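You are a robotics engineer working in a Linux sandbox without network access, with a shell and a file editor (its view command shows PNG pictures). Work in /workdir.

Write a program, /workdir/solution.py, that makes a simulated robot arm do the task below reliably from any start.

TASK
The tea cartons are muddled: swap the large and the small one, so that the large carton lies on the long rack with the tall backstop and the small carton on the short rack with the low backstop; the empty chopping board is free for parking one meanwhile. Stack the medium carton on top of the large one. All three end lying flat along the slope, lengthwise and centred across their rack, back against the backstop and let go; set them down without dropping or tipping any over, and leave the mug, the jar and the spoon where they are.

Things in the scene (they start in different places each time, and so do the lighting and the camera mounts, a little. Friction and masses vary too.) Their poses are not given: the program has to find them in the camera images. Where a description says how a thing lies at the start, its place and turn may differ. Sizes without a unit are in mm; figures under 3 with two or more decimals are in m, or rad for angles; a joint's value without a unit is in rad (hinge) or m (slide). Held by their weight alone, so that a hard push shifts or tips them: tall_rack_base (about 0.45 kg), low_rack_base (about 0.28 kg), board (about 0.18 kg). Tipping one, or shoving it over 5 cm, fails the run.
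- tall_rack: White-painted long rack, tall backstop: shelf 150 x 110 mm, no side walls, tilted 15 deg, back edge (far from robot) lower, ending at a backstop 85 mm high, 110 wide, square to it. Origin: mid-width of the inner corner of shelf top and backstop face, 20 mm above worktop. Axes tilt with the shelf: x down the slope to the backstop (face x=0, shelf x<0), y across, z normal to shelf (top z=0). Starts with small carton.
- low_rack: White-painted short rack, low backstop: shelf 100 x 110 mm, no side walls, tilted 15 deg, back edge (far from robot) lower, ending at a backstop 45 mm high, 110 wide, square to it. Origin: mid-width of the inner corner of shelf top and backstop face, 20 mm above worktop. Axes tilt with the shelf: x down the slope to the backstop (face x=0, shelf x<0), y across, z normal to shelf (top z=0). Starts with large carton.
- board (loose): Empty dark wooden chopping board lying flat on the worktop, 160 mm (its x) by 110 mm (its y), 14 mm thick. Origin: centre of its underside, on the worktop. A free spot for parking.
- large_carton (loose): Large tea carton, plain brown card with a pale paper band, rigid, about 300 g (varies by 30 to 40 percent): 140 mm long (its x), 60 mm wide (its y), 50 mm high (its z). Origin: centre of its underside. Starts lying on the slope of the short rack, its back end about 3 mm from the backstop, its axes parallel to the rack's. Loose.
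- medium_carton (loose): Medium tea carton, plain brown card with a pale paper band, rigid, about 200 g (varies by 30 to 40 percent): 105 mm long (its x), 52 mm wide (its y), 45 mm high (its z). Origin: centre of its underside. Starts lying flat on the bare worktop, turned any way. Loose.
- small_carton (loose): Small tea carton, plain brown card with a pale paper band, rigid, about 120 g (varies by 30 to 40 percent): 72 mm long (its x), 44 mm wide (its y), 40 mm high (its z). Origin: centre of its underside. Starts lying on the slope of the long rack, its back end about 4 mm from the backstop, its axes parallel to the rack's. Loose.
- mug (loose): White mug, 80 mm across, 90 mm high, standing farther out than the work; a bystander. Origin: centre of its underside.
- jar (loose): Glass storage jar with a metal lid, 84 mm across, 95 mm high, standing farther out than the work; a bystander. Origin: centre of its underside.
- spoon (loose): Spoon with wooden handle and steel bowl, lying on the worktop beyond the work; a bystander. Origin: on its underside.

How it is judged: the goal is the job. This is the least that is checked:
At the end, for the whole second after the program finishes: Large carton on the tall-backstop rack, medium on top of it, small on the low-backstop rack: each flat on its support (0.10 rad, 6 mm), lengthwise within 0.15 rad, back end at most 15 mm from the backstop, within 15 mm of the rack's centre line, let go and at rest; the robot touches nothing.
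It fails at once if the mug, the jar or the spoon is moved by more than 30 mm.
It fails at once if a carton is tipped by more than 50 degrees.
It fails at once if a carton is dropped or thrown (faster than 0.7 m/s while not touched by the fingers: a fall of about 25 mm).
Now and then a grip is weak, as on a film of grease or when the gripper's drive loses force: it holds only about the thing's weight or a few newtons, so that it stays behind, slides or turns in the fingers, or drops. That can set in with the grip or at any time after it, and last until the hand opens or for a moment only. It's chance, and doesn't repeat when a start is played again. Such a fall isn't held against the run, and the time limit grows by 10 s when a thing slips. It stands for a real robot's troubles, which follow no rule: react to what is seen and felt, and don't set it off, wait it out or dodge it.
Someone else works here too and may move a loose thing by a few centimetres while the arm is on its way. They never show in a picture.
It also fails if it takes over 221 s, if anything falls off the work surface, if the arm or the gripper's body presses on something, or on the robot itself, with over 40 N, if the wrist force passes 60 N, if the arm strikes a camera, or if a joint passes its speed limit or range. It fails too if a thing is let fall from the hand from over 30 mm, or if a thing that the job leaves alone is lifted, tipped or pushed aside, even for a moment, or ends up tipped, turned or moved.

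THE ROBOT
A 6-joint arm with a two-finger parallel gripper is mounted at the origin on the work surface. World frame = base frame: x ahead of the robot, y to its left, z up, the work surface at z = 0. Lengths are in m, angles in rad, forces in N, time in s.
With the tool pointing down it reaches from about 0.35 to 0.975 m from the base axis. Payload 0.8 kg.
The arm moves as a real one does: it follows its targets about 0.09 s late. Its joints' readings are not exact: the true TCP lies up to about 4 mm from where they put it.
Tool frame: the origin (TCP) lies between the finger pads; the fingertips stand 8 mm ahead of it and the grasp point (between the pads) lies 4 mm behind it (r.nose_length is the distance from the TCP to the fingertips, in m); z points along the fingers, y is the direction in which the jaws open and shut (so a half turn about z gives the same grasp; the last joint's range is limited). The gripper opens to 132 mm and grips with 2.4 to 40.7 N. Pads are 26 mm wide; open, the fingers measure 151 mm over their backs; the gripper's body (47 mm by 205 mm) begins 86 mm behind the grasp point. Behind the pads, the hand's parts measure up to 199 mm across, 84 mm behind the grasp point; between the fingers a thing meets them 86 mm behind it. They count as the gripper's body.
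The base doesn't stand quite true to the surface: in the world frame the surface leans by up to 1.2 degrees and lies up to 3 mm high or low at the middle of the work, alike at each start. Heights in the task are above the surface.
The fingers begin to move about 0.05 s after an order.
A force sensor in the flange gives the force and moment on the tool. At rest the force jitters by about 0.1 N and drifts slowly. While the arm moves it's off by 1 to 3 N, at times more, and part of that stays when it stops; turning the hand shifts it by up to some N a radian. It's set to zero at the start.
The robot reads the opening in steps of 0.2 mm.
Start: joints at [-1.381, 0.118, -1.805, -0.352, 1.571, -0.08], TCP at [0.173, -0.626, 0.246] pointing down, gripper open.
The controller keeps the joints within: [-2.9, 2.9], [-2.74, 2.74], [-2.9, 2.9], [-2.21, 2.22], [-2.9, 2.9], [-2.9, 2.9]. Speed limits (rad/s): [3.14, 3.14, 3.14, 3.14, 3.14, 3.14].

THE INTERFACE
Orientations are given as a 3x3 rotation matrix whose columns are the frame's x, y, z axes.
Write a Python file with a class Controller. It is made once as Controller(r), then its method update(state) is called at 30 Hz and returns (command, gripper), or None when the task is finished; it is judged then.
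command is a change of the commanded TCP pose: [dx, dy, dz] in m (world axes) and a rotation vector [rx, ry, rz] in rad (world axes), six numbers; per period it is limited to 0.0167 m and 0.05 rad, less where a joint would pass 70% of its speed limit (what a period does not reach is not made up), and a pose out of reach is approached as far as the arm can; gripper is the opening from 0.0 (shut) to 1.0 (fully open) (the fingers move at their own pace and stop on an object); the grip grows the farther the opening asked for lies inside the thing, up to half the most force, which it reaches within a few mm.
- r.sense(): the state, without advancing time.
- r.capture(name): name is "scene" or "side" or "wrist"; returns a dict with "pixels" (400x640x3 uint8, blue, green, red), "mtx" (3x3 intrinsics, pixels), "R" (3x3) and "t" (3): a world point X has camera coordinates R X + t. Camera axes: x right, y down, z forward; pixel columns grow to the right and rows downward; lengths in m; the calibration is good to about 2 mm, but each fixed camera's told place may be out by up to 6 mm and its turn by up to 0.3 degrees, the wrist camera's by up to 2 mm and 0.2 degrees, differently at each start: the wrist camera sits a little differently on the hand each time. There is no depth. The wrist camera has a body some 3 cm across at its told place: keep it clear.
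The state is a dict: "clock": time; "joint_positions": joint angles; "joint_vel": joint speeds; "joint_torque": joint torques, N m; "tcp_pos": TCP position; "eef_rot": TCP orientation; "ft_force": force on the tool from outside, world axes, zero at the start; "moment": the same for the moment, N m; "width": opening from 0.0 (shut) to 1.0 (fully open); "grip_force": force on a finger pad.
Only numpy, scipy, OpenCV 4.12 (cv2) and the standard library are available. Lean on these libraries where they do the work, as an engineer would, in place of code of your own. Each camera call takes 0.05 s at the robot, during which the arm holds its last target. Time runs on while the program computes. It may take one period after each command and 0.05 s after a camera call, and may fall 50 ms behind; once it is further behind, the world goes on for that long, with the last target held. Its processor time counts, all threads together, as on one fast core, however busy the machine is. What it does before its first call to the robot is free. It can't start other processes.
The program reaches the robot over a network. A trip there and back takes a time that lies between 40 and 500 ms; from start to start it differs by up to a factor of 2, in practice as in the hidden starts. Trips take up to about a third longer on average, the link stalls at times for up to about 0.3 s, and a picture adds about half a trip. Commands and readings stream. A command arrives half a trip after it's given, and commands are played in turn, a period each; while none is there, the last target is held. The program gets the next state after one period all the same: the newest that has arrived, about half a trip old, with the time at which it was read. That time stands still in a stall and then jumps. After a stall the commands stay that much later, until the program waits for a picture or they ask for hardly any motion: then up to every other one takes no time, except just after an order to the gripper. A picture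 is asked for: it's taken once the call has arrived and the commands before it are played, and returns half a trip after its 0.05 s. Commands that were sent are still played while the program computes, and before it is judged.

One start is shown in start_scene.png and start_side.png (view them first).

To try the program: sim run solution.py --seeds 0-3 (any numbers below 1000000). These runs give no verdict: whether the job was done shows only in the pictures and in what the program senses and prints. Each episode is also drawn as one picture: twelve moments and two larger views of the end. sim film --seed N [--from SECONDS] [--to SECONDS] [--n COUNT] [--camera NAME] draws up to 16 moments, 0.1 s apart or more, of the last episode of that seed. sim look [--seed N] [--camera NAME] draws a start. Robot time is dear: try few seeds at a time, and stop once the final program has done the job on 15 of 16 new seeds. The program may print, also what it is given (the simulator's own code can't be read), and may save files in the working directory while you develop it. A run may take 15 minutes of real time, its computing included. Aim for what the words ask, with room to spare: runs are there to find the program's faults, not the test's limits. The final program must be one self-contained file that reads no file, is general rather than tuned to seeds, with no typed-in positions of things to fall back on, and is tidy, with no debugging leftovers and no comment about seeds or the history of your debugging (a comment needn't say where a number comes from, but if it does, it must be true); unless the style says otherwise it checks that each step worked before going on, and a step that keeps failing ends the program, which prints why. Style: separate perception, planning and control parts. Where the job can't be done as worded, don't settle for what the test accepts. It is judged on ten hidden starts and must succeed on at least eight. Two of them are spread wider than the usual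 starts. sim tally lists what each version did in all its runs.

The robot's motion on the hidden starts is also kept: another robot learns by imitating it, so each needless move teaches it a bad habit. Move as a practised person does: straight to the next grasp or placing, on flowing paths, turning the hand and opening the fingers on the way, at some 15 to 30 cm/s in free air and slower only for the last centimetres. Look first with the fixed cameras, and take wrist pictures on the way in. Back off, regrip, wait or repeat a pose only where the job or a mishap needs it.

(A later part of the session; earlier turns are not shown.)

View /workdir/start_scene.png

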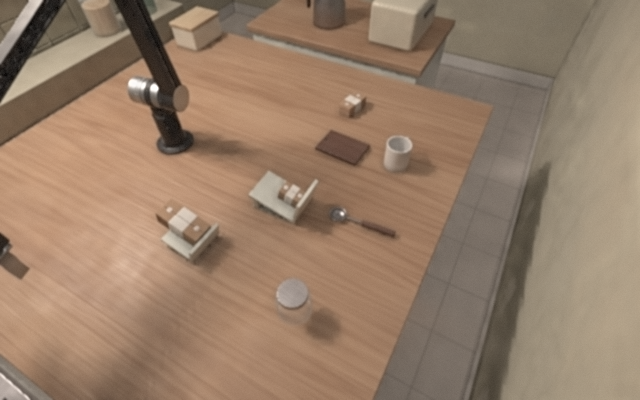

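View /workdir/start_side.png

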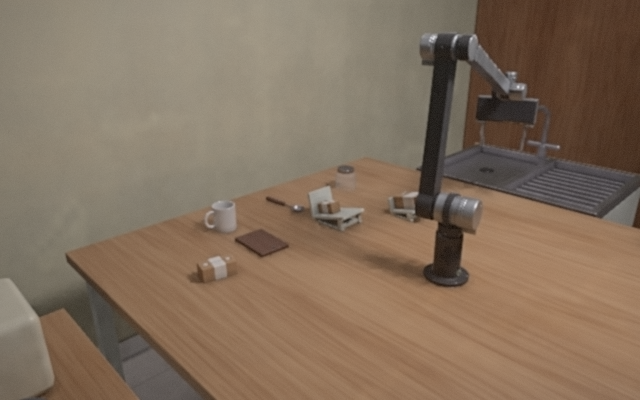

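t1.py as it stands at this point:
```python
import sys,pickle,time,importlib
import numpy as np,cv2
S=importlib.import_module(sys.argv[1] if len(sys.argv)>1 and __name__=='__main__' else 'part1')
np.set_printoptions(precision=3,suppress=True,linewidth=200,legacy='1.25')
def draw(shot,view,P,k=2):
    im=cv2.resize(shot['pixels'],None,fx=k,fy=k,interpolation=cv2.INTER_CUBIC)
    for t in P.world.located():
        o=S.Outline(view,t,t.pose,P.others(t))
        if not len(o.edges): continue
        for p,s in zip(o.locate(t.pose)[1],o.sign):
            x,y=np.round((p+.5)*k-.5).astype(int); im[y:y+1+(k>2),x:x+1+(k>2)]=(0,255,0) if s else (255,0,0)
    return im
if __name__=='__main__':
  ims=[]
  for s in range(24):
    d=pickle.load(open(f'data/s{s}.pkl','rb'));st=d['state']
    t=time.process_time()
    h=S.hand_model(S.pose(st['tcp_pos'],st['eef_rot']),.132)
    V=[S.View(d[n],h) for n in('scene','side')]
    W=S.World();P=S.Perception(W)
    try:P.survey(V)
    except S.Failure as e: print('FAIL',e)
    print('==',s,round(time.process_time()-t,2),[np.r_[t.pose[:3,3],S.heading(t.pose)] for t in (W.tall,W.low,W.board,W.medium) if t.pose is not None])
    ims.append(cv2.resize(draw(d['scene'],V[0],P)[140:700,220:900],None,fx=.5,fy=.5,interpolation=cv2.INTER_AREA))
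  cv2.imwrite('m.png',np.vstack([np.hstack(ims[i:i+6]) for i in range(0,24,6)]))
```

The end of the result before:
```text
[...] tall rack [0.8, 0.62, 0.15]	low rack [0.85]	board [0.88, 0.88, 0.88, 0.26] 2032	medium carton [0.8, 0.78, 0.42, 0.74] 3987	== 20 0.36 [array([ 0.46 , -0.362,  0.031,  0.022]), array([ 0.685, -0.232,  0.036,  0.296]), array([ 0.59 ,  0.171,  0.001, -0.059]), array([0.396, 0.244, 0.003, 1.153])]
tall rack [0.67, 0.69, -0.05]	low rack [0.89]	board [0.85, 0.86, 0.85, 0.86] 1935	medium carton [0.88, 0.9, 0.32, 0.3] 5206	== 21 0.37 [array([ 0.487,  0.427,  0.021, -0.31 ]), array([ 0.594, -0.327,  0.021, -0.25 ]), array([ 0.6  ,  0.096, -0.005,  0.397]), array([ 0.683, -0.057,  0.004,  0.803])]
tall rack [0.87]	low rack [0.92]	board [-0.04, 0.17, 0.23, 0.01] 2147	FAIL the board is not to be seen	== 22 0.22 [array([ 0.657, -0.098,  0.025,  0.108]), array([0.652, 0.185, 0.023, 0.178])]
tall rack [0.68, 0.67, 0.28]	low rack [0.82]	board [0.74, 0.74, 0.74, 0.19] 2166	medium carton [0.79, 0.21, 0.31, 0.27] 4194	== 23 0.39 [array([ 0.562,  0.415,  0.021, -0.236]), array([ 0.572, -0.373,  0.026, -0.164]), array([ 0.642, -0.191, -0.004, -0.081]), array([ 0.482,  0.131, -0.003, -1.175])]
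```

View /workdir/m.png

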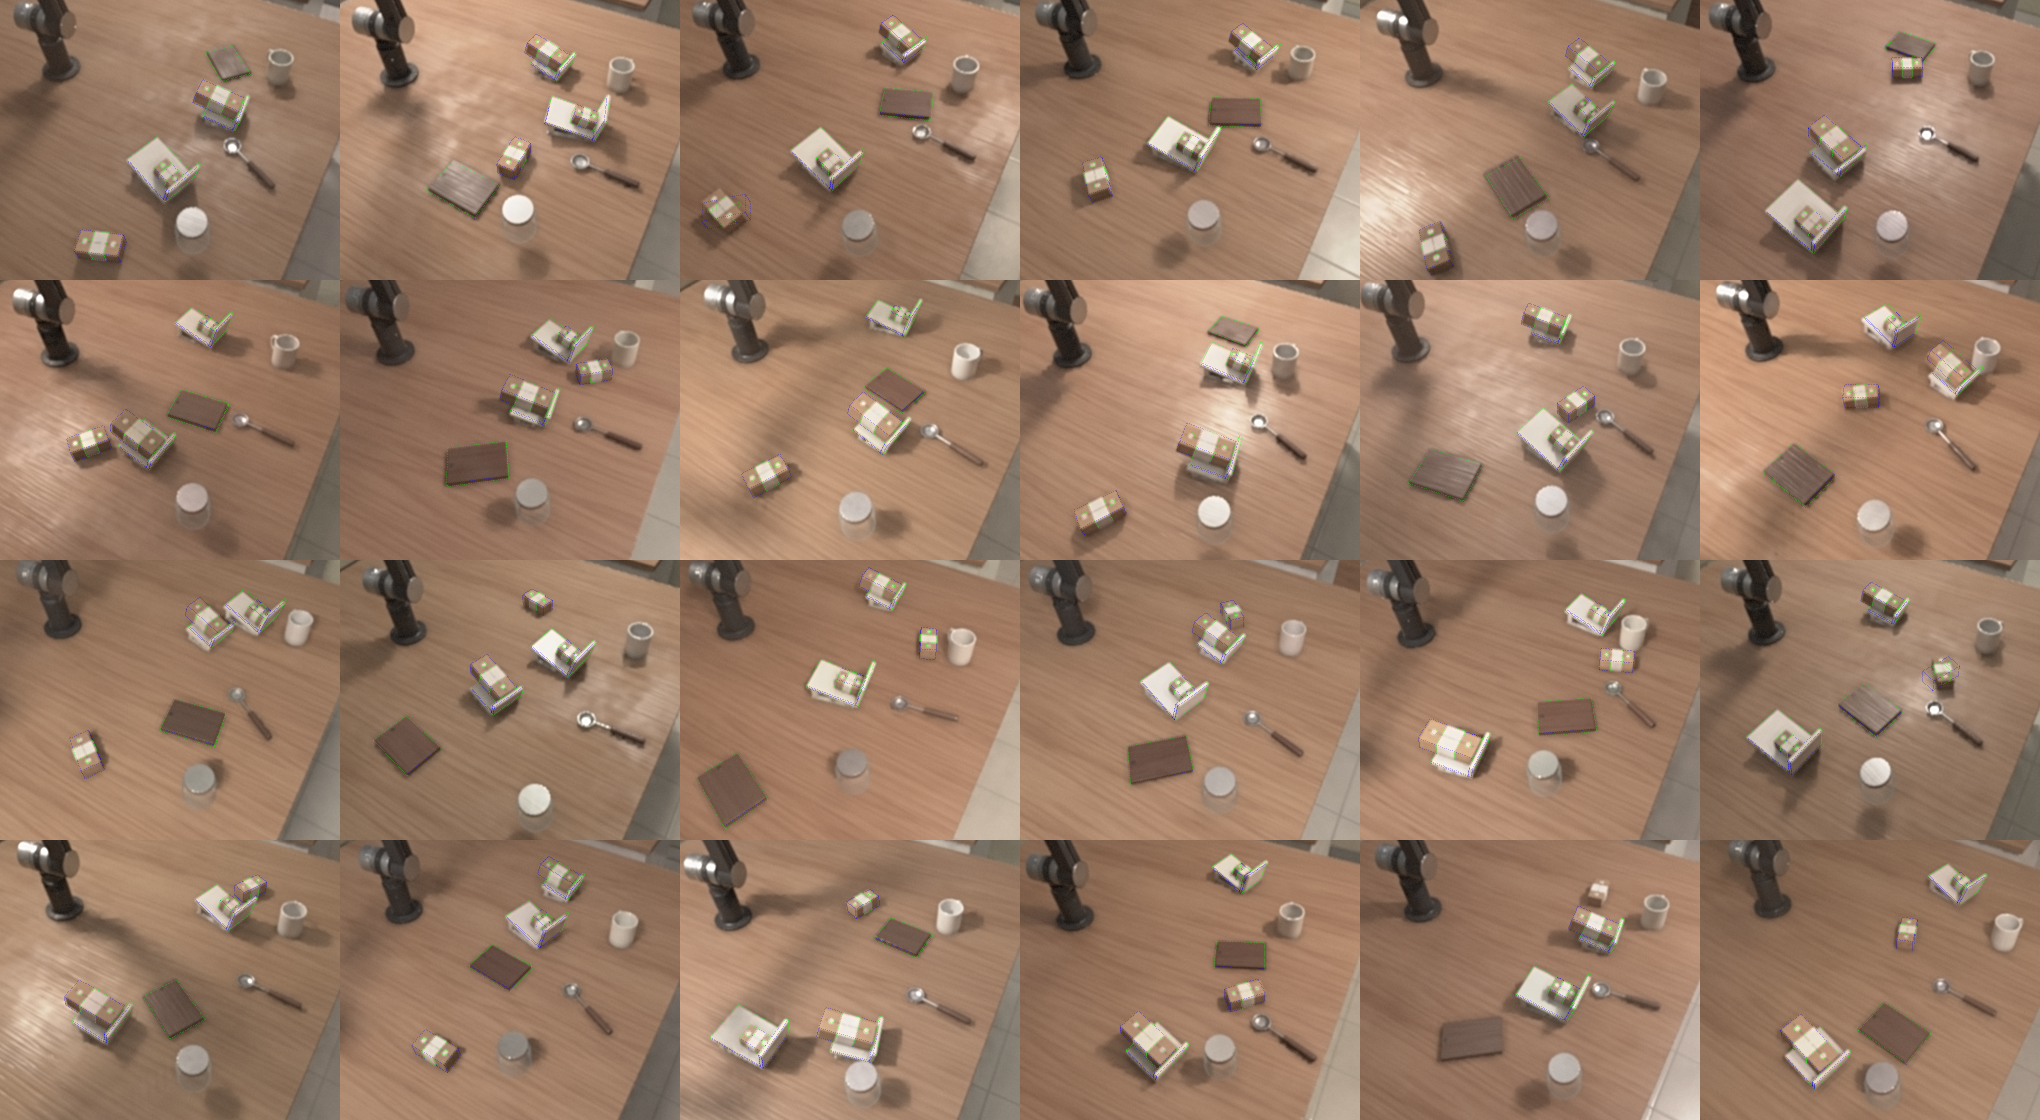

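```bash
cd /workdir; export OMP_NUM_THREADS=1; cat > t2.py <<'E'
from t1 import *
rows=[]
for s in (22,10,14,0):
    d=pickle.load(open(f'data/s{s}.pkl','rb'));r=[]
    for a in (d['scene']['pixels'][70:350,110:440],d['side']['pixels'][90:370,150:480]):
        b,g,rr=cv2.split(np.log(cv2.GaussianBlur(a.astype('f4')+4,(3,3),.7)))
        p=.45*b+.55*rr-g; D=2*p-.25*g
        v=lambda x,k:cv2.cvtColor(np.clip((x-np.median(x))*k+90,0,255).astype('u1'),8)
        r+=[a,v(p,1600),v(D,500)]
    rows.append(np.hstack(r))
cv2.imwrite('m2.png',np.vstack(rows))
d=pickle.load(open(f'data/s0.pkl','rb'));st=d['state']
h=S.hand_model(S.pose(st['tcp_pos'],st['eef_rot']),.132)
W=S.World();P=S.Perception(W);P.survey([S.View(d[n],h) for n in('scene','side')])
log,pics=pickle.load(open('data/p1.pkl','rb'));ims=[]
P0={t:t.pose for t in W.located()}
for sh,st in pics[:5]:
    T=S.pose(st['tcp_pos'],st['eef_rot']); print((S.inverse(T)@S.inverse(S.pose(sh['t'],sh['R']))).round(5).tolist())
    V=S.View(sh,S.hand_model(T,.132*st['width']))
    for t in W.located():
        t0=time.process_time()
        f=S.fit_edges([V],t,P0[t],S.belief(np.eye(4),.02,.05),P.others(t),P.FINE)
        if f.quality>.3:
            t.pose=f.pose; L=f.pose@S.inverse(S.RACK_ON_WORKTOP) if isinstance(t,S.Rack) else S.inverse(t.support.pose)@f.pose
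            print('  ',t.name,round(f.quality,2),S.difference(L,np.eye(4))[:3]*1e3,L[:2,2],round(S.heading(L),3),round(time.process_time()-t0,3))
    ims.append(draw(sh,V,P,3))
cv2.imwrite('m.png',np.vstack([ims[2][200:850],ims[3][150:800],ims[0][150:800]]))
E
python3 t2.py
```

View /workdir/m.png

View /workdir/m2.png

```text
tall rack [0.83]
low rack [0.9]
board [0.66, 0.66, 0.66, 0.36] 2161
medium carton [0.9, 0.45, 0.23, 0.21] 3892
[[-0.00016, -0.95635, -0.29223, 0.0832], [1.0, -2e-05, -0.00049, -0.00049], [0.00046, -0.29223, 0.95635, -0.15922], [0.0, 0.0, 0.0, 1.0]]
   tall rack 0.99 [ 615.138 -215.013    3.288] [ 0.005 -0.003] -0.276 0.011
   medium carton 1.0 [ 537.467 -441.551    6.677] [ 0.007 -0.006] 0.396 0.009
   small carton 0.99 [-39.919  -1.771  -1.975] [-0.023  0.04 ] -0.011 0.008
[[0.0, -0.95639, -0.29211, 0.08321], [1.0, 7e-05, -0.00024, -0.00048], [0.00025, -0.29211, 0.95639, -0.15926], [0.0, 0.0, 0.0, 1.0]]
   tall rack 1.0 [ 615.933 -216.538    4.449] [-0.002  0.003] -0.277 0.011
   medium carton 1.0 [ 538.9   -441.381    7.989] [-0.007 -0.015] 0.397 0.009
   small carton 1.0 [-40.815   0.302  -1.355] [-0.006 -0.   ] -0.012 0.008
[[-0.00015, -0.95639, -0.29208, 0.08321], [1.0, -6e-05, -0.00034, -0.00049], [0.00031, -0.29208, 0.95639, -0.15927], [0.0, 0.0, 0.0, 1.0]]
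   tall rack 1.0 [ 615.663 -214.992    3.316] [0.006 0.001] -0.286 0.009
   low rack 0.96 [644.179  87.539   4.659] [-0.007  0.037] 0.135 0.008
   board 0.5 [490.661 324.015  -8.502] [-0.018 -0.008] -0.8 0.006
   large carton 1.0 [-73.987   5.363   0.623] [-0.009 -0.032] 0.009 0.008
   medium carton 1.0 [ 539.17  -439.726    6.837] [0.    0.009] 0.392 0.008
   small carton 1.0 [-39.828  -1.534   1.281] [-0.02  -0.011] 0.004 0.007
[[-0.00014, -0.9564, -0.29207, 0.08321], [1.0, -6e-05, -0.00031, -0.00049], [0.00028, -0.29207, 0.9564, -0.15927], [0.0, 0.0, 0.0, 1.0]]
   tall rack 1.0 [ 617.005 -213.848    5.002] [-0.004 -0.001] -0.29 0.01
   low rack 1.0 [643.068  91.488   4.084] [0.01  0.002] 0.144 0.009
   board 0.7 [500.111 313.023   3.904] [-0.045  0.015] -0.726 0.008
   large carton 0.99 [-75.482   4.154  -0.324] [ 0.022 -0.008] 0.003 0.009
   small carton 0.99 [-40.443  -4.679  -1.338] [-0.012  0.015] 0.006 0.008
[[-0.00044, -0.9565, -0.29174, 0.08322], [1.0, -0.00032, -0.00045, -0.00046], [0.00034, -0.29174, 0.9565, -0.15945], [0.0, 0.0, 0.0, 1.0]]
   low rack 0.46 [629.699 124.176  68.215] [-0.041 -0.044] 0.134 0.01
   board 0.83 [500.927 314.281  -0.033] [ 0.008 -0.015] -0.714 0.008
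```

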